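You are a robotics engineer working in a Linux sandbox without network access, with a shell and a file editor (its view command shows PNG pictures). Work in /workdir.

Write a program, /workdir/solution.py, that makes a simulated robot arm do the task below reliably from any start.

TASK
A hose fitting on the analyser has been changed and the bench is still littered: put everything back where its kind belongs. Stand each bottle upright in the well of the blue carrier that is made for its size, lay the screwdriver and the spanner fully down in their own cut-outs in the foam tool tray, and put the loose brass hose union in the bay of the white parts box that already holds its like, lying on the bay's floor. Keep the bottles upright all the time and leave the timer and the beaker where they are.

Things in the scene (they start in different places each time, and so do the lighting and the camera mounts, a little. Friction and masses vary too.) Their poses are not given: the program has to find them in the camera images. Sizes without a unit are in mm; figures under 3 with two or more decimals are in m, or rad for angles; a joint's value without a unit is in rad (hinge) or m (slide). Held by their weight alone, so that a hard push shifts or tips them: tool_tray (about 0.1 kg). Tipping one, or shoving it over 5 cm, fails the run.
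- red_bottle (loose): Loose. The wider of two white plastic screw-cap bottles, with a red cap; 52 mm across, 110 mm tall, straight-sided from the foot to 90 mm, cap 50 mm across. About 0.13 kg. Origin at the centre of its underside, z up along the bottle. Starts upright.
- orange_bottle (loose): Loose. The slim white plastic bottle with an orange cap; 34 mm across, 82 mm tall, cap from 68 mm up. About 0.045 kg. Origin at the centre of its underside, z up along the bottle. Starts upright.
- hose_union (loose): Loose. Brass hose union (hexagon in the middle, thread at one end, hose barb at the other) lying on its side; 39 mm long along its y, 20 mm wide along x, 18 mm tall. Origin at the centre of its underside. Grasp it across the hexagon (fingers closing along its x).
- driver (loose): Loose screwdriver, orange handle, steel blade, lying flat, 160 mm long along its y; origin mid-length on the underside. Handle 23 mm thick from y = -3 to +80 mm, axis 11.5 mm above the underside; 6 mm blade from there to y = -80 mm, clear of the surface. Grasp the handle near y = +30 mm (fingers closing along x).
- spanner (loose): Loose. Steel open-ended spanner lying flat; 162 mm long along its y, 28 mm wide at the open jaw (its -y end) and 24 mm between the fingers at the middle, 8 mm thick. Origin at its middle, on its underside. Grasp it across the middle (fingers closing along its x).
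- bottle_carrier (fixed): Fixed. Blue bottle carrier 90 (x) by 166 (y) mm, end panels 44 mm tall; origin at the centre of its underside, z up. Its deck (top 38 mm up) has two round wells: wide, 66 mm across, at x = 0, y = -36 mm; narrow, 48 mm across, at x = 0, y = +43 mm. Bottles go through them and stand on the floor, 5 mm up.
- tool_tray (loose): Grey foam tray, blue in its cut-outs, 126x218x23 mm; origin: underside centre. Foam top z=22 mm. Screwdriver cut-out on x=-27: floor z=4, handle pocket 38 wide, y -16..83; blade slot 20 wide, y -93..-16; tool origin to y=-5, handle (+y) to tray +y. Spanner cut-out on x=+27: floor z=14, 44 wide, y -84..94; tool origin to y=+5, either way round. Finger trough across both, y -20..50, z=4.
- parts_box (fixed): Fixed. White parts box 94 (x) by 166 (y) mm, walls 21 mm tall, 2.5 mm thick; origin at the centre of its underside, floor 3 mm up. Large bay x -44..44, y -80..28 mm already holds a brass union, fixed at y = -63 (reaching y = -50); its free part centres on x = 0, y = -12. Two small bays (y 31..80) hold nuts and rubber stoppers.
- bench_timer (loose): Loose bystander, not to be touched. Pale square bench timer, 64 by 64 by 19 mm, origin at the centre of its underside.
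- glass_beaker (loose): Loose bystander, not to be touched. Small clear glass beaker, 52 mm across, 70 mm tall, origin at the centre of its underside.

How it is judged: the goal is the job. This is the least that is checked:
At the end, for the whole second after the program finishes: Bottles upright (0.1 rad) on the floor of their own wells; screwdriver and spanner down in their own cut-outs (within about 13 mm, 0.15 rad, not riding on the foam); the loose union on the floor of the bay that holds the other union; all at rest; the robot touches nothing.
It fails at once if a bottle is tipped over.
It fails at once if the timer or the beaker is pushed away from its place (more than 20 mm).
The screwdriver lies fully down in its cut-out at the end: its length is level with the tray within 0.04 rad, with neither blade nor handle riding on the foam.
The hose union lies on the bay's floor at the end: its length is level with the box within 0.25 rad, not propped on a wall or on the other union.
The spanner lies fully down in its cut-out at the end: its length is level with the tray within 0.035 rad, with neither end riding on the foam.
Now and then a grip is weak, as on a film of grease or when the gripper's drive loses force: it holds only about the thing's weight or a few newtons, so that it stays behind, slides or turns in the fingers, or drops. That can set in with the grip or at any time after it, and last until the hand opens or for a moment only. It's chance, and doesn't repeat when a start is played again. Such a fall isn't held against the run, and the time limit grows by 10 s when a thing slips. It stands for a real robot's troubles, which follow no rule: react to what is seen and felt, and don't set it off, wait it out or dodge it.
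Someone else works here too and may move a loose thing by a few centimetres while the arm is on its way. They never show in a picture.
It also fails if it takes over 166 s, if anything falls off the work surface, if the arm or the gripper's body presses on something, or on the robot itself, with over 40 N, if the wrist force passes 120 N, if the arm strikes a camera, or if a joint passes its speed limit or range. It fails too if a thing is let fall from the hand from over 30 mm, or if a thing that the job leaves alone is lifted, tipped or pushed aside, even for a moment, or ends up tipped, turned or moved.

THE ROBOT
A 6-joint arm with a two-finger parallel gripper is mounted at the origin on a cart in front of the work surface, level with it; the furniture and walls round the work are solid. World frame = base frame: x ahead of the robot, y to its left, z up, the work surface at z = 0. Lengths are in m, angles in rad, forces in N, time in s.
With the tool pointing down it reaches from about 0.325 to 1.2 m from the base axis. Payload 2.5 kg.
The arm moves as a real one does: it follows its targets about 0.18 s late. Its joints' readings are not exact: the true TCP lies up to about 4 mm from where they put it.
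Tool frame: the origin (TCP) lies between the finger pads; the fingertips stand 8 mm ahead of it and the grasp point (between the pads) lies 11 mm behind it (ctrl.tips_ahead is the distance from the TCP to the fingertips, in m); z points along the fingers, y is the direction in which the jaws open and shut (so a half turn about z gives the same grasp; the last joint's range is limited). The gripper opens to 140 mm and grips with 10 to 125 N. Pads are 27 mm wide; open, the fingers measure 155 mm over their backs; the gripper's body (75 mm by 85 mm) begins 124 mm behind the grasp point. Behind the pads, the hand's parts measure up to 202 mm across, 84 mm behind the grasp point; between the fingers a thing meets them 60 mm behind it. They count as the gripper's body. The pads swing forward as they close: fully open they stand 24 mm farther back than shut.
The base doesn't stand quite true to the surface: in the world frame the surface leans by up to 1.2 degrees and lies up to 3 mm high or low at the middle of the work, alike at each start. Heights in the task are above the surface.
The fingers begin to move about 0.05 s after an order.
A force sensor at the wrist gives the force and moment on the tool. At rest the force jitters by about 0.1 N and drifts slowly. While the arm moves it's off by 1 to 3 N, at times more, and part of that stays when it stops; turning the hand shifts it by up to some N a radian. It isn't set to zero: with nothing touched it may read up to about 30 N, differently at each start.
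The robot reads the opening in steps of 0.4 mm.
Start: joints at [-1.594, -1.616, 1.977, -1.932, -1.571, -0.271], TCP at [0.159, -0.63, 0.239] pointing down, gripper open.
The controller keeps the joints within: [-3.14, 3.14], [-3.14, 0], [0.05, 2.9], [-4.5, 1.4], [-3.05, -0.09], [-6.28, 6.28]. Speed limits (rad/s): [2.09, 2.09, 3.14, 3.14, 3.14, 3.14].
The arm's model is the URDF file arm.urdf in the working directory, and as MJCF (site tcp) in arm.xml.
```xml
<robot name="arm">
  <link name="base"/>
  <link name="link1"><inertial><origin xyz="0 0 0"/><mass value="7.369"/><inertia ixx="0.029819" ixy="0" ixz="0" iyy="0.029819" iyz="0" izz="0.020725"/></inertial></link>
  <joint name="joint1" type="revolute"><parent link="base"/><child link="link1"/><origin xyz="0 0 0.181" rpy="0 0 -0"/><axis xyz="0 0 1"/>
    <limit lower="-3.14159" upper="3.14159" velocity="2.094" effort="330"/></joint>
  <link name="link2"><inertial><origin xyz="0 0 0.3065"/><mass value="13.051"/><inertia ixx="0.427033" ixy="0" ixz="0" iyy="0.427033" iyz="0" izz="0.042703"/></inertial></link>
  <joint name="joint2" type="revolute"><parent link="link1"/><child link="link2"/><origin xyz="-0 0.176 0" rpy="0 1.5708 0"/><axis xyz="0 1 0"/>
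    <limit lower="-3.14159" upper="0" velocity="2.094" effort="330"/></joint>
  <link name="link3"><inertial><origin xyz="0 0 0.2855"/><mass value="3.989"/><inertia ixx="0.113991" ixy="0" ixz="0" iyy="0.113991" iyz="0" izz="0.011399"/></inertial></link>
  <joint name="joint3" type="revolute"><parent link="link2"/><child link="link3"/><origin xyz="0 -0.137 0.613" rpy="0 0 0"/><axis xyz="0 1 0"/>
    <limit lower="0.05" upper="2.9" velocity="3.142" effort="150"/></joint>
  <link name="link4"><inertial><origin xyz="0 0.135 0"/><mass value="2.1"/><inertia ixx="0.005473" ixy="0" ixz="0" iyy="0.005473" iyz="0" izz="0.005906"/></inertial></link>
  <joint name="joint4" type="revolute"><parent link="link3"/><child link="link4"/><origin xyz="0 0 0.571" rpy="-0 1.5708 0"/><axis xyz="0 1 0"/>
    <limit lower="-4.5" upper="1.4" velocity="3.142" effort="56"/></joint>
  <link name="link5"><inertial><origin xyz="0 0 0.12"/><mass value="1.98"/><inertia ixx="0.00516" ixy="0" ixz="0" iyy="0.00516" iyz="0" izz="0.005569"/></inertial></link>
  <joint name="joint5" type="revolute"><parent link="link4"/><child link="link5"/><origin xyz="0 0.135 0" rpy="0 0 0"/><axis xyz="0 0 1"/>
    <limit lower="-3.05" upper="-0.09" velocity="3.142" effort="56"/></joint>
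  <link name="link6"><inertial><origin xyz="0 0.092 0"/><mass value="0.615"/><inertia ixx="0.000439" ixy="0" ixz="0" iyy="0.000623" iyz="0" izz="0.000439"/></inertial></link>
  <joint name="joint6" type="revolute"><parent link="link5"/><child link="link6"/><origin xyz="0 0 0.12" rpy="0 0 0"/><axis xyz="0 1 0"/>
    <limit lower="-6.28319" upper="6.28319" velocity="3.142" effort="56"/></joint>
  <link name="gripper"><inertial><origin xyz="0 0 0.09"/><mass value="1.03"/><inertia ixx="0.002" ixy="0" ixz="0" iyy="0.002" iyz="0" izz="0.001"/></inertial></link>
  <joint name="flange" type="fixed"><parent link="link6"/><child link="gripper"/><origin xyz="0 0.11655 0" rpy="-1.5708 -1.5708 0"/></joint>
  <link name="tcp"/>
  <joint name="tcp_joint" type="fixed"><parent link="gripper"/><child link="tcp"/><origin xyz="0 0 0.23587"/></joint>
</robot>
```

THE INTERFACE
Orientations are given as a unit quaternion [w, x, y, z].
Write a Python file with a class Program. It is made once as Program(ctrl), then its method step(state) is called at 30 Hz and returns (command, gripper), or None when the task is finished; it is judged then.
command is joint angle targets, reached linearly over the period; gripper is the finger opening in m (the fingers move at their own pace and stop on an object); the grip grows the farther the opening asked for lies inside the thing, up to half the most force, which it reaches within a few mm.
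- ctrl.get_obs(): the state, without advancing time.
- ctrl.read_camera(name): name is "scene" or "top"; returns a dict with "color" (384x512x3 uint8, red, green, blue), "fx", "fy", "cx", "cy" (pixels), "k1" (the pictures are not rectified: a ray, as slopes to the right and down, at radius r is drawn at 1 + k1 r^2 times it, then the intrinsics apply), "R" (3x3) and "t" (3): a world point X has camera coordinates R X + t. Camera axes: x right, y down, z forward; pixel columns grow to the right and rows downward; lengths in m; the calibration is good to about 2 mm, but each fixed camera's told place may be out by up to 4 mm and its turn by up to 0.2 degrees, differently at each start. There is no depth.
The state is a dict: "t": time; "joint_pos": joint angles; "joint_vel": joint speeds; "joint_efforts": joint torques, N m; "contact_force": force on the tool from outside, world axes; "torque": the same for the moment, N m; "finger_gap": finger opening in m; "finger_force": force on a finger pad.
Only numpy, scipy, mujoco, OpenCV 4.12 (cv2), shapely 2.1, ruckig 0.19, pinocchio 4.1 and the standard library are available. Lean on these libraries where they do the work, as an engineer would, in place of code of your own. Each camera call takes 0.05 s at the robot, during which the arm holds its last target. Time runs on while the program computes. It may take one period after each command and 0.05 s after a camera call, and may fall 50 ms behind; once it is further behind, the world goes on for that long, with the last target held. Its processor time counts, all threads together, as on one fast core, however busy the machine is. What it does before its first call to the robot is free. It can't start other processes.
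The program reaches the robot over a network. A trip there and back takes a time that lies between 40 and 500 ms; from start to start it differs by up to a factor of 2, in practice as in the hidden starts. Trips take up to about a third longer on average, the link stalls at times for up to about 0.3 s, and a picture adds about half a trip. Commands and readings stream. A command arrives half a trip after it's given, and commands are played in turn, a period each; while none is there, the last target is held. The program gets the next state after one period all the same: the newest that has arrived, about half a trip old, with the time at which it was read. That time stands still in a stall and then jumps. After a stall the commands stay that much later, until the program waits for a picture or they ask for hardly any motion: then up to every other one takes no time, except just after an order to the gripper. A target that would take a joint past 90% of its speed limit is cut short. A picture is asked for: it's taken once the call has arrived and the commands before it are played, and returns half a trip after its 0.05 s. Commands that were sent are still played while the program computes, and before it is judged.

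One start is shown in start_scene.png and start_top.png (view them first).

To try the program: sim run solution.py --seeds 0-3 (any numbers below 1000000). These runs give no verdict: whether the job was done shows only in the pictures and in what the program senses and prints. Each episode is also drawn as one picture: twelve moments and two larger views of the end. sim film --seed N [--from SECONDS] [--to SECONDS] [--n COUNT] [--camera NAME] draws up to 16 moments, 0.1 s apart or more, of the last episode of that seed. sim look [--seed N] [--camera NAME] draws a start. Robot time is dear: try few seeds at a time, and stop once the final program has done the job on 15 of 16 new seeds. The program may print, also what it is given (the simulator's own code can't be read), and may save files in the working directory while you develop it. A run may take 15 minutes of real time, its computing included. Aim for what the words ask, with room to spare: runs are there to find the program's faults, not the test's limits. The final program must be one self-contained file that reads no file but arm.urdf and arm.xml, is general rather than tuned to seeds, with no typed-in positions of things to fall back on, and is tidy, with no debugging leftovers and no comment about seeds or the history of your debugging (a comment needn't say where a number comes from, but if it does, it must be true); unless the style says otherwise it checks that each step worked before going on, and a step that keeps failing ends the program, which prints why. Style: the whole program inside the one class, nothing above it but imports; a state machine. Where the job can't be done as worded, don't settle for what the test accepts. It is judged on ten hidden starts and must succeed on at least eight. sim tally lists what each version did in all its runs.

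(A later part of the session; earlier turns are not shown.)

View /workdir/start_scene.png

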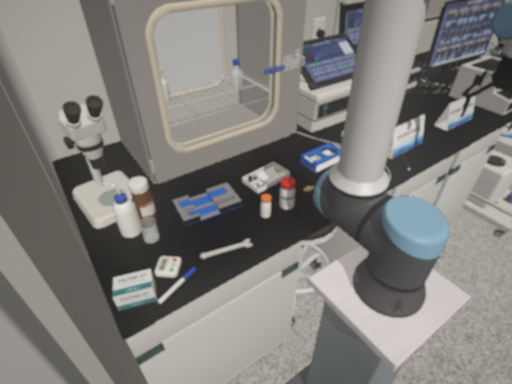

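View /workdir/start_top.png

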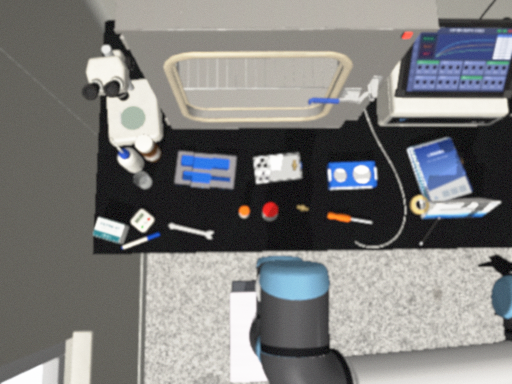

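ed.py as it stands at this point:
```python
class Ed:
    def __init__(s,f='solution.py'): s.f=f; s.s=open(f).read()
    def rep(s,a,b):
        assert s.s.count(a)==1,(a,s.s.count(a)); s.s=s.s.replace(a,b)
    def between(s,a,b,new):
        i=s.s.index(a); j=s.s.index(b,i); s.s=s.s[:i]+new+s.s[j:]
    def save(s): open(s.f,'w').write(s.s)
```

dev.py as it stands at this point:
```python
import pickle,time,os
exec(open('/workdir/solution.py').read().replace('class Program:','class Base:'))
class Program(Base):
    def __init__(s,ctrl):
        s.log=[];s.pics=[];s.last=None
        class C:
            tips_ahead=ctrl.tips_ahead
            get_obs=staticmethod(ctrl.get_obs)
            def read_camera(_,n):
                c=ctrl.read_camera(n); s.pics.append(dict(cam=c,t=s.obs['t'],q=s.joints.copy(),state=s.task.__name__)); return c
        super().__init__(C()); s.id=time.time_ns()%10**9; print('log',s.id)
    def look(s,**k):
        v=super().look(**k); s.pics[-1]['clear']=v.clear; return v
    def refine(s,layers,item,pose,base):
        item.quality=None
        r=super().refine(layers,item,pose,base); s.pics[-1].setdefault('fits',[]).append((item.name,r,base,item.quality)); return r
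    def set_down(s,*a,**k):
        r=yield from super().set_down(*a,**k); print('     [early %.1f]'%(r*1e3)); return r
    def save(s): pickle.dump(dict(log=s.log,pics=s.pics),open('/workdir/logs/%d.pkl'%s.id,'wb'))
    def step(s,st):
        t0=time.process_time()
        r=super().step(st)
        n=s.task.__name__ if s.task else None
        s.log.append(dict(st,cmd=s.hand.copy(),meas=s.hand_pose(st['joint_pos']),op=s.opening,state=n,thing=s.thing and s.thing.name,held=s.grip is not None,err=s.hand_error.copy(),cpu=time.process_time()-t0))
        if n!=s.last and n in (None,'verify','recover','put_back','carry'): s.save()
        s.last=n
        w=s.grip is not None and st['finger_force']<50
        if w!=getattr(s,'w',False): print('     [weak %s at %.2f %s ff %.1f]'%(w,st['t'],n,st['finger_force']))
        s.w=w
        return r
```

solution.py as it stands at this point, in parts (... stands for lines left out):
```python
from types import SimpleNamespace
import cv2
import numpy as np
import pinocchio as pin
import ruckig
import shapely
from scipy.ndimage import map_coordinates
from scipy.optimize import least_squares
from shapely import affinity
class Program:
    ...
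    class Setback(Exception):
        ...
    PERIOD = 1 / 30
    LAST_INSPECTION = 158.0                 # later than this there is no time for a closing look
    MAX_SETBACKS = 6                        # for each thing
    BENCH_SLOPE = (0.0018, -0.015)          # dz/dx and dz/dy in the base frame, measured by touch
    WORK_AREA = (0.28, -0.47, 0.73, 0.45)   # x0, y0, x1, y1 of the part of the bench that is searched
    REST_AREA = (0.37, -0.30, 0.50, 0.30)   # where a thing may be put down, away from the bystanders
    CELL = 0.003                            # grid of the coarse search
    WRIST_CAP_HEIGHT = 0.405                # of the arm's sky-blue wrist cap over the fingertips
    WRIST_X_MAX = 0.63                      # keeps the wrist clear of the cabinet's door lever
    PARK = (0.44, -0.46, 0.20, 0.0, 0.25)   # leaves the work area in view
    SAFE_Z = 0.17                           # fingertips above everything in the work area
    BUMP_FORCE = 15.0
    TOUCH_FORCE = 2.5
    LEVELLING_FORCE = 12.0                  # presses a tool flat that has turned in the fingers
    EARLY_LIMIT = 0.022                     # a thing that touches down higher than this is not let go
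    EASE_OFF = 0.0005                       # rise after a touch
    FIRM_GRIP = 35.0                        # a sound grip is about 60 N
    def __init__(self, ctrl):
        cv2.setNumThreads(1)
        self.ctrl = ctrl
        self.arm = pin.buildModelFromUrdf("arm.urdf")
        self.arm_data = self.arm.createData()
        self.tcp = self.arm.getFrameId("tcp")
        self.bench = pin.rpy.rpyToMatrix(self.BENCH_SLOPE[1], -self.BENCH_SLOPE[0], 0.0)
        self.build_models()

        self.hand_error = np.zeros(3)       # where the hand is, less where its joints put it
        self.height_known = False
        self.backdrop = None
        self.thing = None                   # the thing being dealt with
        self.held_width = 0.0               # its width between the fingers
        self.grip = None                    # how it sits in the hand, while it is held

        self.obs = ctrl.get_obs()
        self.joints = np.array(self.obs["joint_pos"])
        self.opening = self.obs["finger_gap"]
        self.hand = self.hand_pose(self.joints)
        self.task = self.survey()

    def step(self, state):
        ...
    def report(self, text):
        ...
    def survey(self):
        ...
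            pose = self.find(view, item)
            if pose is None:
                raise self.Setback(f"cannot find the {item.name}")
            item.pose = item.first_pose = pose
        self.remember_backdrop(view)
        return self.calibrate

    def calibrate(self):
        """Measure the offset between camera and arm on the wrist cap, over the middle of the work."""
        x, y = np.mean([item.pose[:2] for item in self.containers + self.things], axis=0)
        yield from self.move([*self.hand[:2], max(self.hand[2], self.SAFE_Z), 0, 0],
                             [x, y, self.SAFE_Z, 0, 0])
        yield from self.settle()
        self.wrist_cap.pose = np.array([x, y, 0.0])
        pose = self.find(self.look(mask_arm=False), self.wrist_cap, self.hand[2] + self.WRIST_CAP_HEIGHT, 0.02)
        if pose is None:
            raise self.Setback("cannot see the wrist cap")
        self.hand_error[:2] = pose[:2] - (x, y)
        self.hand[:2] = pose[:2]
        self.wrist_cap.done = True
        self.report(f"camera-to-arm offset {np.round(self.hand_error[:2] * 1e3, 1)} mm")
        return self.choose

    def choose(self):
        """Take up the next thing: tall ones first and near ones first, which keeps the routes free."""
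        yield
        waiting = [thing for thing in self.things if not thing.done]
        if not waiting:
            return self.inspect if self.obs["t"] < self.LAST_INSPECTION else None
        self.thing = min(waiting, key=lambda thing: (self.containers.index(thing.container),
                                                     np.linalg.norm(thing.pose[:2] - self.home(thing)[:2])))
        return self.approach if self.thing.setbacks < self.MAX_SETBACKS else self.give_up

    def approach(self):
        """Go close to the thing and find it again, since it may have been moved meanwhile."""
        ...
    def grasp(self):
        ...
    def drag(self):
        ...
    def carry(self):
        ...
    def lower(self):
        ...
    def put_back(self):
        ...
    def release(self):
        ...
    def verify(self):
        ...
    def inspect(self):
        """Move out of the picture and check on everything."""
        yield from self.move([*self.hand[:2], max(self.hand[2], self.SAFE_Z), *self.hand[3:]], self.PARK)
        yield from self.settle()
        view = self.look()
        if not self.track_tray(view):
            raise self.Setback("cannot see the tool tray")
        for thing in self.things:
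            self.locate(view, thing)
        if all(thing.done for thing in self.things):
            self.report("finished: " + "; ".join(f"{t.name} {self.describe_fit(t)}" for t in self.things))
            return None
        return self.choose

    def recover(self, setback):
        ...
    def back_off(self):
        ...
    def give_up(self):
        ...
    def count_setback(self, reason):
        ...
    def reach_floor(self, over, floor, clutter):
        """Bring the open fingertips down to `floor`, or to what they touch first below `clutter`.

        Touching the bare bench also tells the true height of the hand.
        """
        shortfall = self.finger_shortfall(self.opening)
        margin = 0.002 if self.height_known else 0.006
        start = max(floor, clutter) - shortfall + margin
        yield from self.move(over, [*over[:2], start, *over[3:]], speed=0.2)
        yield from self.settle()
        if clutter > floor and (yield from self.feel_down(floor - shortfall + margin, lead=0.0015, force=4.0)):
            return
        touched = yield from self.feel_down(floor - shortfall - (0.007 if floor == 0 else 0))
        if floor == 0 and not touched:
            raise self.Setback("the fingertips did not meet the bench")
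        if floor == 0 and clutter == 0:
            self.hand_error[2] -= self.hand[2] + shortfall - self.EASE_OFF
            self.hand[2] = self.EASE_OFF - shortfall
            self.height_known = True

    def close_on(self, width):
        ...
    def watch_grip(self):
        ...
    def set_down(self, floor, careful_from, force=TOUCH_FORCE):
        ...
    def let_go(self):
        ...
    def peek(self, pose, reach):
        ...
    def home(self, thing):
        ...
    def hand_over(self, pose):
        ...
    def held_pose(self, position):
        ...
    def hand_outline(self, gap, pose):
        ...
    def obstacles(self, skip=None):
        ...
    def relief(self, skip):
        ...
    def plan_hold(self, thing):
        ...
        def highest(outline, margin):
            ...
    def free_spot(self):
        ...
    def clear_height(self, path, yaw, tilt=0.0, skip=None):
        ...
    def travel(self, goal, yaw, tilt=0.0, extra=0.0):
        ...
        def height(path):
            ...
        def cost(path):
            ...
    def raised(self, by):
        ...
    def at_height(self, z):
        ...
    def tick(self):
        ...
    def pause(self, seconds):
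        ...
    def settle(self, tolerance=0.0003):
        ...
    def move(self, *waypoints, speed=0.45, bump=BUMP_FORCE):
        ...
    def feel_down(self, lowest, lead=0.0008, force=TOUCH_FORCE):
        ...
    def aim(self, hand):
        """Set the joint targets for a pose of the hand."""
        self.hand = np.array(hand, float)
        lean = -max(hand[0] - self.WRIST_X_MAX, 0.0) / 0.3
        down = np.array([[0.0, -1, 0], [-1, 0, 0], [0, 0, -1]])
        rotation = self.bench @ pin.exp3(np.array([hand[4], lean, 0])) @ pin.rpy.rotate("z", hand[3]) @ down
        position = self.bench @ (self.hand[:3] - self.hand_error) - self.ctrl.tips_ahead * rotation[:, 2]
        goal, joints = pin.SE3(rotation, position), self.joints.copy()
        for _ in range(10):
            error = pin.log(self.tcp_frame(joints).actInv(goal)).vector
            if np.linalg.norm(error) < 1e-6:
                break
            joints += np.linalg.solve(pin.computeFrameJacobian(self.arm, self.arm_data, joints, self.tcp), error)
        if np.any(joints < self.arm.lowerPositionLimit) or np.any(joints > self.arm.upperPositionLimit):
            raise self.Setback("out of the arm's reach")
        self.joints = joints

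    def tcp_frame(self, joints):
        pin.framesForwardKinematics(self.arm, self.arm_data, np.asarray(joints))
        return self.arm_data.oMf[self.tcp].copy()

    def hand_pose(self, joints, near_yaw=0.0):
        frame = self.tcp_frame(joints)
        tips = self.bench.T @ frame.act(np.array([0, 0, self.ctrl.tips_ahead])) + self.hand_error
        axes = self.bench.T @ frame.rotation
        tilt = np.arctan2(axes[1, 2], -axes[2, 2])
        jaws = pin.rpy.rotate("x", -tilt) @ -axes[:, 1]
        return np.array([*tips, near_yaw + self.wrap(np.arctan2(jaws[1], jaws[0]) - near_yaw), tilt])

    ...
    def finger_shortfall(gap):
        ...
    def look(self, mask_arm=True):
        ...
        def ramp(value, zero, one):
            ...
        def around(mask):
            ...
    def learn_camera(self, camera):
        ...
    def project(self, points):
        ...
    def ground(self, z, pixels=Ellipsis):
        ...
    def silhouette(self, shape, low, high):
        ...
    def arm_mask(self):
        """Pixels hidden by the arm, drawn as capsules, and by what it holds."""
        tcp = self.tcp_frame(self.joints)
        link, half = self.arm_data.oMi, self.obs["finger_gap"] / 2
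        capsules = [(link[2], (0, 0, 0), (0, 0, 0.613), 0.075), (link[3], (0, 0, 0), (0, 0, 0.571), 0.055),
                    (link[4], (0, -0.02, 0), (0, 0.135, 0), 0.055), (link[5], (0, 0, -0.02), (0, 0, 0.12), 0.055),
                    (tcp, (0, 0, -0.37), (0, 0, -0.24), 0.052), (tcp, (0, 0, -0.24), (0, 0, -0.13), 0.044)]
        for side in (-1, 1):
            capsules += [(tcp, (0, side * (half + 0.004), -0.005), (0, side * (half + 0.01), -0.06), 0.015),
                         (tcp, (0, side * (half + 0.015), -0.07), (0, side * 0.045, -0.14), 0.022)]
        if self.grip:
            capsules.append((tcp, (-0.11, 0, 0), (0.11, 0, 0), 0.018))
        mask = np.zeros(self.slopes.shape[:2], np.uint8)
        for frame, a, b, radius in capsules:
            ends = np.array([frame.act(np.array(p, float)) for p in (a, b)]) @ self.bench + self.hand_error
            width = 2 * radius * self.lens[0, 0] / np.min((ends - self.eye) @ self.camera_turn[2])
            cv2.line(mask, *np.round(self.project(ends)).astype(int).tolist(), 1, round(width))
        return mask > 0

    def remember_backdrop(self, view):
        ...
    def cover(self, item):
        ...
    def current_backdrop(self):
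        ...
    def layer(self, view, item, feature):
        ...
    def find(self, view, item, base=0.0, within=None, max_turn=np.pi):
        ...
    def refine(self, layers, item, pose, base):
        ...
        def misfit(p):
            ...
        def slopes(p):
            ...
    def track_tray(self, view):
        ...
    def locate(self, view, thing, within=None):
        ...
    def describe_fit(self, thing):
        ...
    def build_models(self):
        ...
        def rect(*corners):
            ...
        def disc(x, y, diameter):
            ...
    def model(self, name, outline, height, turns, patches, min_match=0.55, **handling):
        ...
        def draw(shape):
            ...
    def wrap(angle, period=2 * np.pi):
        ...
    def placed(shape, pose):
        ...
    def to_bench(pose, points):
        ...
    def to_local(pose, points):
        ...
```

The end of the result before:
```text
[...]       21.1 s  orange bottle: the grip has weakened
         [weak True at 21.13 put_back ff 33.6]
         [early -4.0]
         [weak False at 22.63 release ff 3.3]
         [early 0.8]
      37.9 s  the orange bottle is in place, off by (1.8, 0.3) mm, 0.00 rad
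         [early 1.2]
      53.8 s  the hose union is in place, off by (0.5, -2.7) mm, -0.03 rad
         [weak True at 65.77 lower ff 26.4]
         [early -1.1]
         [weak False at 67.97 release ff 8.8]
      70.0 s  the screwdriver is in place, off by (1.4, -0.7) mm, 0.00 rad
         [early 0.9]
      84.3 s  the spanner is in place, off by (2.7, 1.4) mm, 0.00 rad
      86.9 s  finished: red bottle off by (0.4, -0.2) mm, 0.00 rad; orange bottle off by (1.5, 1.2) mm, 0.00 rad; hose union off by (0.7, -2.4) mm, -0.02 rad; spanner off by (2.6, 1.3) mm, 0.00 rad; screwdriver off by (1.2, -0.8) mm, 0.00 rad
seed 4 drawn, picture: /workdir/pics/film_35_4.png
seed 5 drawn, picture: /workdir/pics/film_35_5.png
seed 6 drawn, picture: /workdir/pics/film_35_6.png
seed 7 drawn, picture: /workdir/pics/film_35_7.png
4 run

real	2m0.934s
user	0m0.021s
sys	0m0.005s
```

```bash
cd /workdir; python3 an.py 715881520 | cut -c1-200 | head -42; python3 an.py 715881520 8.2 9.4 | cut -c1-130| awk 'NR%2==0';  python3 an.py 715881520 14.2 15.6 | cut -c1-130| awk 'NR%2==0'; python3 an.py 705300163 | grep -E "orange"|cut -c1-220
```

View /workdir/pics/film_35_6.png

```text
   0.0 ('survey', None) dF 0.0 ff 0.0..0.0 gap 139.9 end [ 0.1598 -0.6336  0.2214  0.2478  0.015 ] zmax 0.221 ez 0.0 cpu 0.00
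   0.0 ('calibrate', None) dF 3.5 ff 0.0..0.0 gap 139.9 end [ 0.4827 -0.0046  0.17    0.0001  0.    ] zmax 0.221 ez 0.0 cpu 1.07
   4.1 ('choose', None) dF 0.0 ff 0.0..0.0 gap 139.9 end [ 0.4818 -0.0049  0.17    0.0001  0.    ] zmax 0.170 ez 0.0 cpu 0.02
   4.2 ('approach', 'red bottle') dF 3.3 ff 0.0..0.0 gap 109.8 end [ 0.4248 -0.174   0.1283 -0.0006  0.3657] zmax 0.170 ez 0.0 cpu 0.01
   5.5 ('grasp', 'red bottle') dF 8.2 ff 0.0..61.1 gap 47.9 end [ 0.4247 -0.1245  0.0504 -0.0377 -0.0006] zmax 0.128 ez 0.0 cpu 0.02
   8.3 ('carry', 'red bottle') dF 11.3 ff 61.1..61.9 gap 47.9 end [ 0.5605 -0.3213  0.1121 -0.0376  0.0002] zmax 0.112 ez 0.0 cpu 0.04
  10.9 ('lower', 'red bottle') dF 1.3 ff 61.9..61.9 gap 47.9 end [ 0.5808 -0.321   0.0558 -0.0377  0.0002] zmax 0.112 ez 0.0 cpu 0.00
  14.9 ('release', 'red bottle') dF 5.0 ff 0.0..62.4 gap 82.0 end [ 0.5811 -0.3213  0.1253 -0.0376 -0.0002] zmax 0.125 ez 0.0 cpu 0.00
  16.1 ('verify', 'red bottle') dF 2.8 ff 0.0..0.0 gap 82.0 end [ 0.5808 -0.3711  0.133  -0.0012  0.2403] zmax 0.139 ez 0.0 cpu 0.00
  17.1 ('choose', 'red bottle') dF 0.0 ff 0.0..0.0 gap 82.0 end [ 0.5808 -0.3715  0.133  -0.0009  0.2421] zmax 0.133 ez 0.0 cpu 0.01
  17.4 ('approach', 'orange bottle') dF 4.2 ff 0.0..0.0 gap 95.0 end [ 0.4397  0.0932  0.1017 -0.0002  0.5374] zmax 0.134 ez 0.0 cpu 0.01
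  19.4 ('grasp', 'orange bottle') dF 6.8 ff 0.0..60.8 gap 30.4 end [ 0.4402  0.1354  0.0434 -0.0376 -0.0001] zmax 0.101 ez 0.0 cpu 0.02
  22.4 ('carry', 'orange bottle') dF 9.6 ff 60.8..61.1 gap 30.4 end [ 0.5777 -0.2253  0.1051 -0.0378 -0.    ] zmax 0.105 ez 0.0 cpu 0.04
  25.0 ('lower', 'orange bottle') dF 2.3 ff 61.1..61.1 gap 30.4 end [ 0.5838 -0.2421  0.0485 -0.0377  0.0001] zmax 0.105 ez 0.0 cpu 0.00
  29.2 ('release', 'orange bottle') dF 3.9 ff 0.0..61.7 gap 63.8 end [ 0.584  -0.2423  0.0939 -0.0376 -0.0001] zmax 0.094 ez 0.0 cpu 0.00
  30.2 ('verify', 'orange bottle') dF 2.8 ff 0.0..0.0 gap 63.8 end [ 0.5838 -0.2837  0.1329 -0.0009  0.29  ] zmax 0.133 ez 0.0 cpu 0.01
  31.5 ('choose', 'orange bottle') dF 0.0 ff 0.0..0.0 gap 63.8 end [ 0.5838 -0.2838  0.1329 -0.0007  0.2915] zmax 0.133 ez 0.0 cpu 0.01
  31.6 ('approach', 'hose union') dF 4.0 ff 0.0..0.0 gap 60.1 end [ 0.4489 -0.0482  0.0377 -0.0002  0.4473] zmax 0.134 ez 0.0 cpu 0.00
  33.5 ('grasp', 'hose union') dF 24.9 ff 0.0..61.0 gap 14.8 end [ 0.4493 -0.0041  0.0018  0.6074 -0.0003] zmax 0.037 ez 0.7 cpu 0.03
  39.1 ('carry', 'hose union') dF 8.5 ff 46.7..65.4 gap 14.1 end [ 0.5898 -0.0065  0.041   0.178   0.    ] zmax 0.041 ez 0.7 cpu 0.01
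  40.4 ('lower', 'hose union') dF 3.4 ff 65.3..65.5 gap 14.1 end [ 0.6119 -0.0064  0.0057  0.1097 -0.    ] zmax 0.041 ez 0.7 cpu 0.00
  43.8 ('release', 'hose union') dF 4.5 ff 0.0..65.9 gap 33.0 end [ 0.612  -0.0064  0.0311  0.1097  0.    ] zmax 0.031 ez 0.7 cpu 0.00
  44.6 ('verify', 'hose union') dF 1.8 ff 0.0..0.0 gap 33.0 end [ 0.5903 -0.0505  0.0389  0.0012  0.4388] zmax 0.046 ez 0.7 cpu 0.01
  45.8 ('choose', 'hose union') dF 0.0 ff 0.0..0.0 gap 33.0 end [ 0.5902 -0.0507  0.0389  0.0008  0.4408] zmax 0.039 ez 0.7 cpu 0.02
  46.0 ('approach', 'spanner') dF 3.4 ff 0.0..0.0 gap 60.1 end [0.4017 0.1613 0.0315 0.     0.6221] zmax 0.040 ez 0.7 cpu 0.01
  47.3 ('grasp', 'spanner') dF 14.7 ff 0.0..61.3 gap 20.0 end [ 0.4013  0.2689  0.0019 -0.0212  0.0002] zmax 0.031 ez 0.5 cpu 0.09
  51.6 ('carry', 'spanner') dF 10.6 ff 61.0..61.3 gap 19.7 end [ 0.5813  0.2593  0.0618 -0.0479 -0.    ] zmax 0.062 ez 0.5 cpu 0.07
  53.8 ('lower', 'spanner') dF 2.3 ff 61.0..61.1 gap 19.7 end [ 0.6036  0.2592  0.0162 -0.0478 -0.    ] zmax 0.062 ez 0.5 cpu 0.00
  56.5 ('release', 'spanner') dF 4.9 ff 0.0..61.7 gap 37.8 end [ 0.6036  0.2592  0.0319 -0.0478 -0.0001] zmax 0.032 ez 0.5 cpu 0.00
  57.2 ('verify', 'spanner') dF 2.6 ff 0.0..0.0 gap 37.8 end [ 0.5901  0.1536  0.0399 -0.0007  0.6136] zmax 0.047 ez 0.5 cpu 0.00
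  58.7 ('choose', 'spanner') dF 0.0 ff 0.0..0.0 gap 37.8 end [ 0.59    0.1535  0.0399 -0.0005  0.6148] zmax 0.040 ez 0.5 cpu 0.09
  58.9 ('approach', 'screwdriver') dF 3.8 ff 0.0..0.0 gap 60.1 end [ 0.3817 -0.3875  0.041  -0.0003  0.27  ] zmax 0.041 ez 0.5 cpu 0.01
  60.9 ('grasp', 'screwdriver') dF 25.4 ff 0.0..60.9 gap 18.9 end [ 0.3786 -0.2569  0.0018  0.051  -0.0006] zmax 0.041 ez 0.6 cpu 0.15
  65.1 ('carry', 'screwdriver') dF 9.9 ff 60.9..61.0 gap 18.9 end [ 0.5301  0.2819  0.0618 -0.048  -0.    ] zmax 0.062 ez 0.6 cpu 0.07
  69.2 ('lower', 'screwdriver') dF 3.1 ff 61.0..61.0 gap 18.9 end [ 0.5506  0.2817  0.0062 -0.0478 -0.    ] zmax 0.062 ez 0.6 cpu 0.00
  73.0 ('release', 'screwdriver') dF 5.0 ff 0.0..61.7 gap 37.1 end [ 0.5508  0.2818  0.0366 -0.0478 -0.    ] zmax 0.037 ez 0.6 cpu 0.00
  73.8 ('verify', 'screwdriver') dF 3.0 ff 0.0..0.0 gap 37.1 end [ 0.5493  0.1473  0.0449 -0.0006  0.6091] zmax 0.052 ez 0.6 cpu 0.00
  75.4 ('choose', 'screwdriver') dF 0.0 ff 0.0..0.0 gap 37.1 end [ 0.5493  0.1471  0.0449 -0.0005  0.6102] zmax 0.045 ez 0.6 cpu 0.15
  75.6 ('inspect', 'screwdriver') dF 4.4 ff 0.0..0.0 gap 37.1 end [ 0.4402 -0.4591  0.1999 -0.0001  0.2506] zmax 0.200 ez 0.6 cpu 0.00
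  78.5 (None, 'screwdriver') dF 0.0 ff 0.0..0.0 gap 37.1 end [ 0.4401 -0.4594  0.1999 -0.0001  0.2504] zmax 0.200 ez 0.6 cpu 0.53
0.0 survey bottle carrier [ 0.5822 -0.2851 -0.0376] [0.93 1.   1.   2.81]; parts box [0.6106 0.0055 0.1097] [0.93 0.98 1.   1.64 0.91]; tool tray [ 0.5764  0.2555 -0.0478] [0.93 1.   1.   2.25 1.79]; 
4.1 calibrate wrist cap [ 0.4819 -0.0047  0.0837] [0.99 0.99 1.   3.66]
8.25 grasp    [ 424.7 -124.5   50.4  -37.6   -0.6] cz 50.0 op 40.0 gap 47.9 ff 61.1 [-2.8  6.8  8.5] [ 0.51  0.56 -0.12]
8.32 carry    [ 424.7 -124.5   50.4  -37.6   -0.6] cz 50.0 op 40.0 gap 47.9 ff 61.1 [-2.8  6.8  8.6] [ 0.51  0.55 -0.13]
8.38 carry    [ 424.7 -124.5   50.4  -37.6   -0.6] cz 51.3 op 40.0 gap 47.9 ff 61.1 [-2.8  6.7  8.5] [ 0.52  0.55 -0.12]
8.45 carry    [ 424.7 -124.5   50.4  -37.6   -0.6] cz 56.1 op 40.0 gap 47.9 ff 61.1 [-2.7  6.7  8.4] [ 0.5   0.53 -0.13]
8.52 carry    [ 424.7 -124.4   50.5  -37.7   -0.5] cz 65.2 op 40.0 gap 47.9 ff 61.6 [-1.   5.9  2.6] [ 0.16 -0.21 -0.12]
8.58 carry    [ 424.3 -124.1   51.1  -37.6    0.2] cz 77.3 op 40.0 gap 47.9 ff 61.9 [-2.2  6.4 -1.2] [ 0.27  0.1  -0.12]
8.65 carry    [ 424.  -123.9   54.   -37.7    0.6] cz 90.1 op 40.0 gap 47.9 ff 61.9 [-1.9  6.5 -1.6] [ 0.24  0.07 -0.13]
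8.72 carry    [ 424.  -123.9   60.   -37.7    0.8] cz 101.2 op 40.0 gap 47.9 ff 61.9 [-2.1  6.  -0.9] [ 0.23  0.05 -0.12]
8.78 carry    [ 424.1 -124.    69.   -37.7    0.7] cz 108.5 op 40.0 gap 47.9 ff 61.9 [-1.6  6.7 -0.8] [ 0.25  0.09 -0.13]
8.85 carry    [ 424.3 -124.1   79.8  -37.7    0.5] cz 111.5 op 40.0 gap 47.9 ff 61.9 [-2.6  5.8 -0.2] [ 0.23  0.09 -0.12]
8.92 carry    [ 424.8 -124.3   90.5  -37.6    0.2] cz 112.0 op 40.0 gap 47.9 ff 61.9 [-2.8  6.2 -0. ] [ 0.23  0.12 -0.14]
8.98 carry    [ 426.1 -124.4   99.4  -37.6   -0.2] cz 112.0 op 40.0 gap 47.9 ff 61.9 [-2.3  6.9  0.7] [ 0.25  0.19 -0.14]
9.05 carry    [ 428.7 -124.5  105.5  -37.7   -0.4] cz 112.0 op 40.0 gap 47.9 ff 61.9 [-2.4  6.2  0.3] [ 0.26  0.14 -0.13]
9.12 carry    [ 432.3 -125.4  108.8  -37.6   -0.3] cz 112.0 op 40.0 gap 47.9 ff 61.9 [-2.2  7.4 -0.5] [ 0.35  0.05 -0.14]
9.18 carry    [ 435.6 -128.4  110.5  -37.5   -0.2] cz 112.0 op 40.0 gap 47.9 ff 61.9 [-1.5  6.8 -0.1] [ 0.43 -0.02 -0.12]
9.25 carry    [ 437.7 -134.3  111.3  -37.4    0.1] cz 112.0 op 40.0 gap 47.9 ff 61.9 [-2.1  6.7 -0.7] [ 0.45  0.02 -0.13]
9.32 carry    [ 439.  -143.3  111.6  -37.2    0.1] cz 112.0 op 40.0 gap 47.9 ff 61.9 [-0.6  7.1 -0.2] [ 0.39  0.04 -0.11]
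9.38 carry    [ 439.6 -154.4  111.8  -37.3    0.2] cz 112.0 op 40.0 gap 47.9 ff 61.9 [-0.8  6.3 -1.9] [ 0.31  0.04 -0.13]
14.25 lower    [ 580.8 -321.    59.4  -37.6    0.2] cz 57.0 op 40.0 gap 47.9 ff 61.9 [-2.   6.2 -0.8] [ 0.24  0.09 -0.13]
14.32 lower    [ 580.8 -321.    58.4  -37.6    0.2] cz 57.0 op 40.0 gap 47.9 ff 61.9 [-2.1  6.8 -0.6] [ 0.24  0.08 -0.14]
14.38 lower    [ 580.7 -320.9   57.6  -37.6    0.3] cz 56.9 op 40.0 gap 47.9 ff 61.9 [-2.1  6.4 -0.8] [ 0.26  0.07 -0.14]
14.45 lower    [ 580.7 -320.9   57.2  -37.7    0.3] cz 56.6 op 40.0 gap 47.9 ff 61.9 [-2.2  6.9 -0.8] [ 0.25  0.08 -0.14]
14.52 lower    [ 580.7 -320.9   57.   -37.6    0.2] cz 56.3 op 40.0 gap 47.9 ff 61.9 [-2.1  6.6 -0.4] [ 0.24  0.08 -0.14]
14.58 lower    [ 580.7 -321.    56.9  -37.6    0.2] cz 56.1 op 40.0 gap 47.9 ff 61.9 [-2.   6.5 -0.5] [ 0.24  0.09 -0.14]
14.65 lower    [ 580.8 -321.    56.7  -37.7    0.2] cz 55.9 op 40.0 gap 47.9 ff 61.9 [-2.1  6.4 -0.4] [ 0.25  0.09 -0.13]
14.72 lower    [ 580.8 -321.    56.4  -37.7    0.2] cz 55.6 op 40.0 gap 47.9 ff 61.9 [-1.9  6.4 -0.5] [ 0.25  0.09 -0.12]
14.78 lower    [ 580.8 -321.    56.2  -37.6    0.2] cz 55.4 op 40.0 gap 47.9 ff 61.9 [-2.2  6.5 -0.5] [ 0.24  0.08 -0.13]
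14.85 lower    [ 580.8 -321.    55.9  -37.6    0.2] cz 55.1 op 40.0 gap 47.9 ff 61.9 [-2.2  6.3 -0.3] [ 0.24  0.1  -0.13]
14.92 release  [ 580.8 -321.    55.7  -37.6    0.2] cz 56.2 op 82.0 gap 47.9 ff 62.0 [-2.5  6.7  2. ] [ 0.35  0.25 -0.14]
14.98 release  [ 580.9 -321.1   55.6  -37.6   -0.1] cz 56.2 op 82.0 gap 47.9 ff 62.3 [-3.   7.2  5.3] [ 0.58  0.54 -0.15]
15.05 release  [ 580.9 -321.1   55.6  -37.7   -0.2] cz 56.2 op 82.0 gap 51.9 ff 0.0 [-2.4  6.1  0.5] [ 0.23  0.14 -0.13]
15.12 release  [ 580.8 -321.    55.7  -37.7    0. ] cz 56.2 op 82.0 gap 67.9 ff 0.0 [-1.9  6.4  1.3] [ 0.25  0.07 -0.13]
15.18 release  [ 580.9 -321.1   55.9  -37.7   -0. ] cz 56.2 op 82.0 gap 81.2 ff 0.0 [-1.9  6.4  1.2] [ 0.25  0.09 -0.13]
15.25 release  [ 580.9 -321.1   56.1  -37.7   -0. ] cz 57.5 op 82.0 gap 82.0 ff 0.0 [-1.8  6.4  1.2] [ 0.25  0.08 -0.14]
15.32 release  [ 580.9 -321.1   56.1  -37.6   -0. ] cz 62.3 op 82.0 gap 82.0 ff 0.0 [-1.8  6.3  1.1] [ 0.25  0.08 -0.13]
15.38 release  [ 580.8 -321.    56.3  -37.6    0. ] cz 70.7 op 82.0 gap 82.0 ff 0.0 [-1.8  6.7  1. ] [ 0.25  0.08 -0.13]
15.45 release  [ 580.8 -321.    57.2  -37.6    0.2] cz 80.6 op 82.0 gap 82.0 ff 0.0 [-2.2  6.4 -0.2] [ 0.24  0.08 -0.13]
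15.52 release  [ 580.7 -320.9   60.2  -37.7    0.5] cz 90.6 op 82.0 gap 82.0 ff 0.0 [-2.3  5.6  0.3] [ 0.26  0.1  -0.12]
15.58 release  [ 580.7 -320.8   65.8  -37.6    0.5] cz 100.6 op 82.0 gap 82.0 ff 0.0 [-2.1  6.6 -1.1] [ 0.24  0.08 -0.11]
  16.5 ('approach', 'orange bottle') dF 4.3 ff 0.0..0.0 gap 95.0 end [ 0.4378 -0.1596  0.1017 -0.0002  0.3592] zmax 0.133 ez 0.0 cpu 0.01
  18.3 ('grasp', 'orange bottle') dF 14.3 ff 0.0..61.3 gap 30.4 end [ 0.4373 -0.1184  0.0433 -0.1301 -0.0005] zmax 0.101 ez 0.0 cpu 0.02
  20.9 ('carry', 'orange bottle') dF 9.0 ff 60.8..61.1 gap 30.4 end [ 0.5696  0.3075  0.1052 -0.1301 -0.    ] zmax 0.105 ez 0.0 cpu 0.04
  24.7 ('lower', 'orange bottle') dF 2.8 ff 61.1..61.1 gap 30.4 end [ 0.5884  0.3074  0.0489 -0.1301 -0.    ] zmax 0.105 ez 0.0 cpu 0.00
  28.6 ('release', 'orange bottle') dF 4.7 ff 0.0..61.6 gap 63.8 end [ 0.5887  0.3075  0.0962 -0.1301  0.    ] zmax 0.096 ez 0.0 cpu 0.00
  29.5 ('verify', 'orange bottle') dF 3.0 ff 0.0..0.0 gap 63.8 end [ 0.5884  0.2656  0.1328 -0.0014  0.6336] zmax 0.133 ez 0.0 cpu 0.01
  31.2 ('choose', 'orange bottle') dF 0.0 ff 0.0..0.0 gap 63.8 end [ 0.5884  0.2655  0.1328 -0.0011  0.6352] zmax 0.133 ez 0.0 cpu 0.01
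0.0 survey bottle carrier [ 0.5828  0.2648 -0.1301] [0.93 1.   1.   2.7 ]; parts box [ 0.5783 -0.2606 -0.0127] [0.92 0.99 1.   1.53 0.85]; tool tray [ 0.5915 -0.0057 -0.0992] [0.94 1.   1.   1.95 1.26]; red bottle [0.431
18.3 approach orange bottle [ 0.437  -0.1181 -0.1135] [1.   1.   1.   1.66]
31.2 verify orange bottle [ 0.5897  0.3043 -0.0547] [0.98 1.   0.97 1.55]
77.5 inspect tool tray [ 0.5915 -0.0057 -0.0988] [0.95 1.   0.73 1.92 1.25]; red bottle [ 0.5785  0.2286 -0.0658] [0.99 1.   1.   2.68]; orange bottle [0.5891 0.3042 0.2243] [0.99 1.   1.   1.52]; hose union [ 0.577  -0.
```

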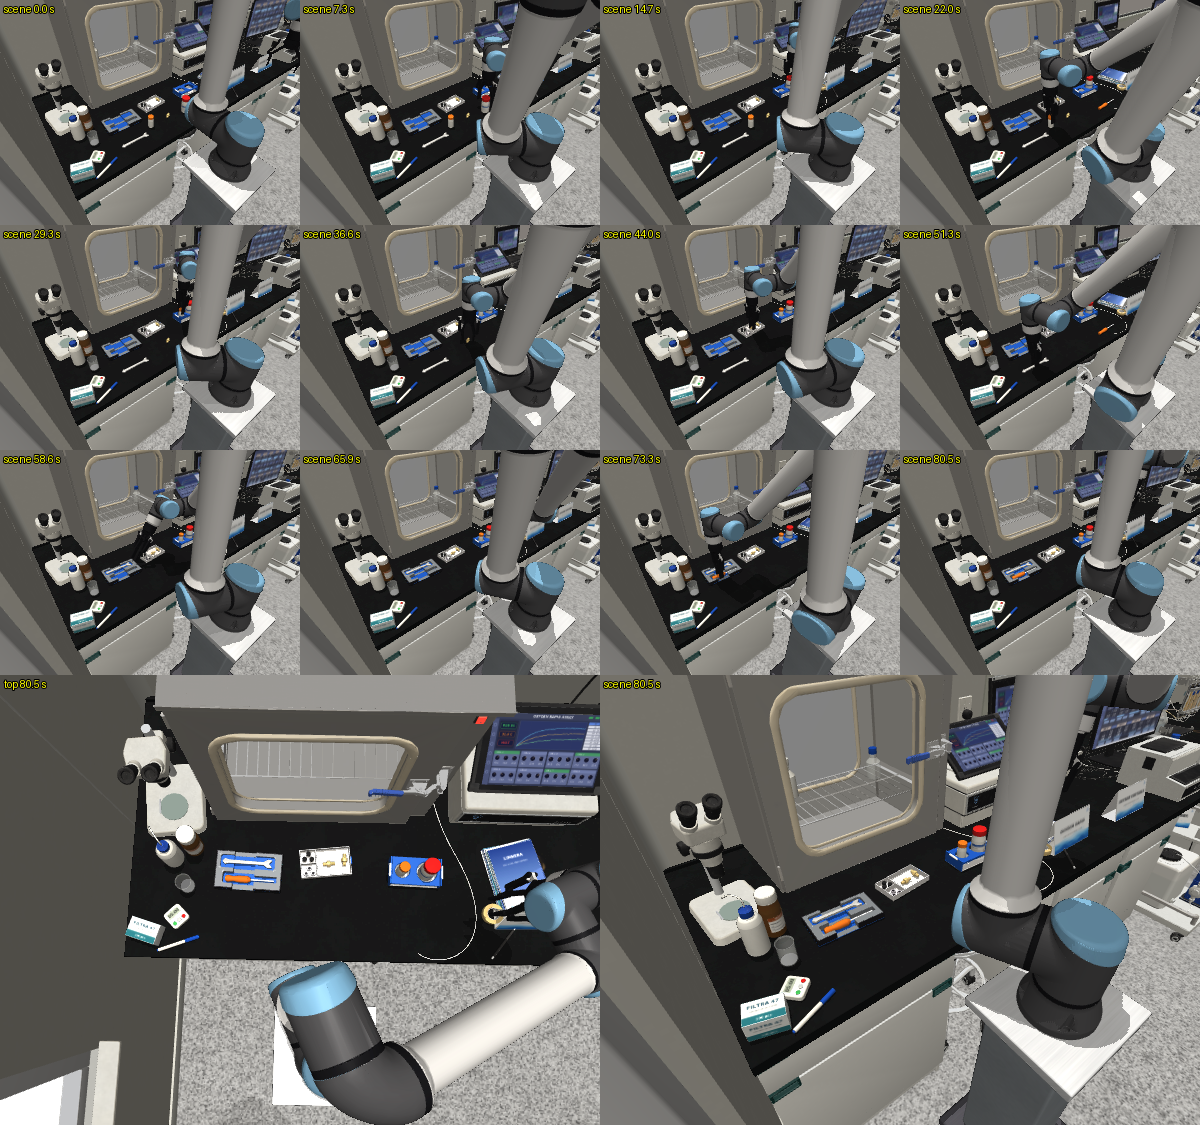

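```bash
cd /workdir; python3 - <<'E'
from ed import Ed
e=Ed()
e.between("    def calibrate","    def choose",'''    def calibrate(self):
        """Match the arm's frame to the camera's on the wrist cap, seen at both ends of the work."""
        places = np.array([item.pose[:2] for item in self.containers + self.things])
        stations = [np.array([places[:, 0].mean(), y]) for y in np.quantile(places[:, 1], (0.1, 0.9))]
        yield from self.move([*self.hand[:2], max(self.hand[2], self.SAFE_Z), 0, 0])
        seen = []
        for station in stations:
            yield from self.move([*station, self.SAFE_Z, 0, 0])
            yield from self.settle()
            self.wrist_cap.pose = np.array([*station, 0.0])
            pose = self.find(self.look(mask_arm=False), self.wrist_cap, self.SAFE_Z + self.WRIST_CAP_HEIGHT, 0.02)
            if pose is None:
                raise self.Setback("cannot see the wrist cap")
            seen.append(pose[:2])
        factor, shift = np.polyfit(np.dot(stations, (1, 1j)), np.dot(seen, (1, 1j)), 1)
        self.arm_turn = pin.rpy.rotate("z", float(np.angle(factor))) @ self.bench.T
        self.arm_scale = np.array([abs(factor), abs(factor), 1.0])
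        self.arm_shift[:2] = shift.real, shift.imag
        self.hand = self.hand_pose(self.joints)
        self.report(f"camera-to-arm offsets {np.round(np.subtract(seen, stations) * 1e3, 1).tolist()} mm")
        return self.choose

''')
e.rep('''        self.hand_error = np.zeros(3)       # where the hand is, less where its joints put it
''','''        self.arm_turn = self.bench.T        # these three take the arm's base frame to the bench frame
        self.arm_scale = np.ones(3)
        self.arm_shift = np.zeros(3)
''')
e.rep("self.hand_error[2] -=","self.arm_shift[2] -=")
e.rep('''        rotation = self.bench @ pin.exp3(np.array([hand[4], lean, 0])) @ pin.rpy.rotate("z", hand[3]) @ down
        position = self.bench @ (self.hand[:3] - self.hand_error) - self.ctrl.tips_ahead * rotation[:, 2]
''','''        rotation = self.arm_turn.T @ pin.exp3(np.array([hand[4], lean, 0])) @ pin.rpy.rotate("z", hand[3]) @ down
        tips = self.arm_turn.T @ ((self.hand[:3] - self.arm_shift) / self.arm_scale)
        position = tips - self.ctrl.tips_ahead * rotation[:, 2]
''')
e.rep('''        tips = self.bench.T @ frame.act(np.array([0, 0, self.ctrl.tips_ahead])) + self.hand_error
        axes = self.bench.T @ frame.rotation
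''','''        tips = self.arm_point(frame, (0, 0, self.ctrl.tips_ahead))
        axes = self.arm_turn @ frame.rotation
''')
e.rep('''    def hand_pose(''','''    def arm_point(self, frame, point):
        """A point given in one of the arm's frames, in the bench frame."""
        return self.arm_scale * (self.arm_turn @ frame.act(np.array(point, float))) + self.arm_shift

    def hand_pose(''')
e.rep("ends = np.array([frame.act(np.array(p, float)) for p in (a, b)]) @ self.bench + self.hand_error","ends = np.array([self.arm_point(frame, a), self.arm_point(frame, b)])")
e.rep('''        yield from self.move([*self.hand[:2], max(self.hand[2], self.SAFE_Z), 0, 0])
        seen = []
        for station in stations:
            yield from self.move([*station, self.SAFE_Z, 0, 0])''','''        seen = []
        for station in stations:
            yield from self.move(self.at_height(max(self.hand[2], self.SAFE_Z)), [*station, self.SAFE_Z, 0, 0])''')
e.rep("self.move([*self.hand[:2], max(self.hand[2], self.SAFE_Z), *self.hand[3:]], self.PARK)","self.move(self.at_height(max(self.hand[2], self.SAFE_Z)), self.PARK)")
e.save()
e=Ed('dev.py'); e.rep("s.hand_error.copy()","s.arm_shift.copy()"); e.save()
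E
cat > drop.py <<'E'
exec(open('/workdir/dev.py').read().replace('class Program(','class Dev(').replace('super().__init__','Base.__init__(s,*[0][:0],**{}) if 0 else super().__init__'))
SKIP=('red bottle','orange bottle')
class Program(Dev):
    """harness: opens the fingers for a moment at an awkward point of the carry"""
    def __init__(s,ctrl):
        super().__init__(ctrl); s.rng=np.random.default_rng(); s.drops={}; s.until=-1
    def step(s,st):
        r=super().step(st)
        if r is None: return r
        if s.grip is not None and s.task.__name__=='carry' and s.thing.name not in SKIP and s.thing.name not in s.drops:
            if not hasattr(s.thing,'trig'): s.thing.trig=s.rng.uniform(.035,.11)
            m=s.hand_pose(st['joint_pos'])
            if np.linalg.norm(m[:2]-s.hand_over(s.home(s.thing))[0])<s.thing.trig+.02:
                s.drops[s.thing.name]=1; s.until=st['t']+.25; print('   >>> inject',s.thing.name,st['t'],m.round(3))
        return r[0],(s.held_width+.002 if st['t']<s.until else r[1])
E
time sim run drop.py --seeds 4-7
```

```text
seed 4: ran (111.34 s, 4.78 s of it while the program computed)
  peaks (forces smoothed over 0.04 s; joint_speed as a share of its limit): {'wrist_N': 30.14, 'joint_speed': 0.6}
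  printed:
    log 546747839
       5.2 s  camera-to-arm offsets [[-7.6, 3.3], [-6.0, -0.8]] mm
         [early 1.2]
      17.6 s  the red bottle is in place, off by (-1.1, 0.1) mm, 0.00 rad
         [early 1.3]
      32.5 s  the orange bottle is in place, off by (0.2, -0.7) mm, 0.00 rad
       >>> inject hose union 42.15 [ 0.502 -0.272  0.041  0.085  0.   ]
         [weak True at 42.25 carry ff 47.3]
      42.3 s  hose union: the grip has weakened
      42.6 s  hose union: it slipped from the fingers
         [weak False at 42.58 recover ff 0.0]
      51.2 s  screwdriver: the grip is only 2 N
       >>> inject screwdriver 63.0667 [ 0.448  0.022  0.061 -0.099 -0.   ]
         [weak True at 63.17 carry ff 45.3]
      63.2 s  screwdriver: the grip has weakened
      63.5 s  screwdriver: it slipped from the fingers
         [weak False at 63.48 recover ff 0.0]
      76.7 s  screwdriver: the grip has weakened
         [weak True at 76.67 put_back ff 8.4]
         [weak False at 77.17 put_back ff 59.3]
         [early 13.7]
         [early 0.9]
      96.1 s  the screwdriver is in place, off by (-0.6, 1.0) mm, -0.01 rad
       >>> inject spanner 105.4833 [ 0.563 -0.004  0.067 -0.099  0.   ]
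         [weak True at 105.58 carry ff 48.0]
     105.6 s  spanner: the grip has weakened
     105.9 s  spanner: it slipped from the fingers
         [weak False at 105.92 recover ff 0.0]
     109.1 s  finished: red bottle off by (-1.1, 0.1) mm, 0.00 rad; orange bottle off by (-0.5, -0.6) mm, 0.00 rad; hose union off by (24.5, -1.8) mm, -0.23 rad; spanner off by (3.4, -2.2) mm, -0.01 rad; screwdriver off by (-0.2, 0.9) mm, -0.01 rad
seed 5: ran (99.12 s, 3.91 s of it while the program computed)
  peaks (forces smoothed over 0.04 s; joint_speed as a share of its limit): {'wrist_N': 24.23, 'joint_speed': 0.64}
  printed:
    log 666618525
       5.3 s  camera-to-arm offsets [[-3.7, 1.4], [-3.0, -1.8]] mm
         [early 0.9]
      17.7 s  the orange bottle is in place, off by (1.2, -0.2) mm, 0.00 rad
         [early 1.1]
      31.4 s  the red bottle is in place, off by (2.4, -0.6) mm, 0.00 rad
       >>> inject hose union 41.25 [ 0.515 -0.018  0.041  0.133 -0.   ]
      41.4 s  hose union: the grip has weakened
         [weak True at 41.38 put_back ff 2.0]
      41.7 s  hose union: it slipped from the fingers
         [weak False at 41.68 recover ff 0.0]
       >>> inject spanner 54.3833 [ 0.559  0.281  0.062 -0.138 -0.   ]
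      54.5 s  spanner: the grip has weakened
         [weak True at 54.52 put_back ff 0.2]
      54.8 s  spanner: it slipped from the fingers
         [weak False at 54.82 recover ff 0.0]
       >>> inject screwdriver 68.8917 [ 0.49   0.308  0.062 -0.138 -0.   ]
      69.0 s  screwdriver: the grip has weakened
         [weak True at 69.03 put_back ff 0.0]
      69.3 s  screwdriver: it slipped from the fingers
         [weak False at 69.31 recover ff 0.0]
         [early 0.9]
      93.9 s  the screwdriver is in place, off by (-1.2, 1.4) mm, -0.01 rad
      97.0 s  finished: red bottle off by (2.8, -0.9) mm, 0.00 rad; orange bottle off by (0.0, -0.4) mm, 0.00 rad; hose union off by (4.3, -1.5) mm, -0.23 rad; spanner off by (-1.1, -0.2) mm, -0.00 rad; screwdriver off by (-0.4, 0.8) mm, 0.00 rad
seed 6: ran (75.17 s, 3.03 s of it while the program computed)
  peaks (forces smoothed over 0.04 s; joint_speed as a share of its limit): {'wrist_N': 24.45, 'joint_speed': 0.63}
  printed:
    log 553351464
       5.3 s  camera-to-arm offsets [[0.3, -0.3], [-1.4, -0.7]] mm
         [early 1.1]
      18.9 s  the red bottle is in place, off by (2.9, -0.7) mm, 0.00 rad
         [early 1.0]
      33.2 s  the orange bottle is in place, off by (0.2, 0.0) mm, 0.00 rad
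       >>> inject hose union 41.9167 [ 0.55  -0.006  0.041  0.295 -0.   ]
      42.0 s  hose union: the grip has weakened
         [weak True at 42.05 put_back ff 8.8]
      42.4 s  hose union: it slipped from the fingers
         [weak False at 42.35 recover ff 0.0]
       >>> inject spanner 54.8 [ 0.541  0.259  0.062 -0.048 -0.   ]
      54.9 s  spanner: the grip has weakened
         [weak True at 54.93 put_back ff 8.3]
      55.2 s  spanner: it slipped from the fingers
         [weak False at 55.22 recover ff 0.0]
       >>> inject screwdriver 68.9 [ 0.454  0.282  0.062 -0.048  0.   ]
      69.0 s  screwdriver: the grip has weakened
         [weak True at 69.03 put_back ff 0.9]
      69.3 s  screwdriver: it slipped from the fingers
         [weak False at 69.33 recover ff 0.0]
      73.1 s  finished: red bottle off by (2.8, -0.8) mm, 0.00 rad; orange bottle off by (0.3, -0.3) mm, 0.00 rad; hose union off by (19.2, 2.3) mm, 0.03 rad; spanner off by (4.5, -1.0) mm, 0.01 rad; screwdriver off by (5.7, -6.3) mm, -0.01 rad
seed 7: ran (71.67 s, 3.36 s of it while the program computed)
  peaks (forces smoothed over 0.04 s; joint_speed as a share of its limit): {'wrist_N': 15.53, 'joint_speed': 0.63}
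  printed:
    log 635931003
       5.3 s  camera-to-arm offsets [[-0.8, 1.0], [-2.1, -0.2]] mm
         [early 1.2]
      17.8 s  the red bottle is in place, off by (1.8, 0.1) mm, 0.00 rad
         [early 0.9]
      32.6 s  the orange bottle is in place, off by (1.9, -0.8) mm, 0.00 rad
       >>> inject hose union 41.875 [ 0.462  0.26   0.041 -0.238  0.   ]
      42.0 s  hose union: the grip has weakened
         [weak True at 42.01 put_back ff 2.0]
      42.3 s  hose union: it slipped from the fingers
         [weak False at 42.31 recover ff 0.0]
      49.4 s  hose union: there is no room for the fingers
      56.3 s  hose union: there is no room for the fingers
      63.2 s  hose union: there is no room for the fingers
      70.2 s  hose union: there is no room for the fingers
      70.3 s  giving up: the step above failed 6 times
seed 4 drawn, picture: /workdir/pics/film_39_4.png
seed 5 drawn, picture: /workdir/pics/film_39_5.png
seed 6 drawn, picture: /workdir/pics/film_39_6.png
seed 7 drawn, picture: /workdir/pics/film_39_7.png
4 run

real	2m29.862s
user	0m0.037s
sys	0m0.008s
```

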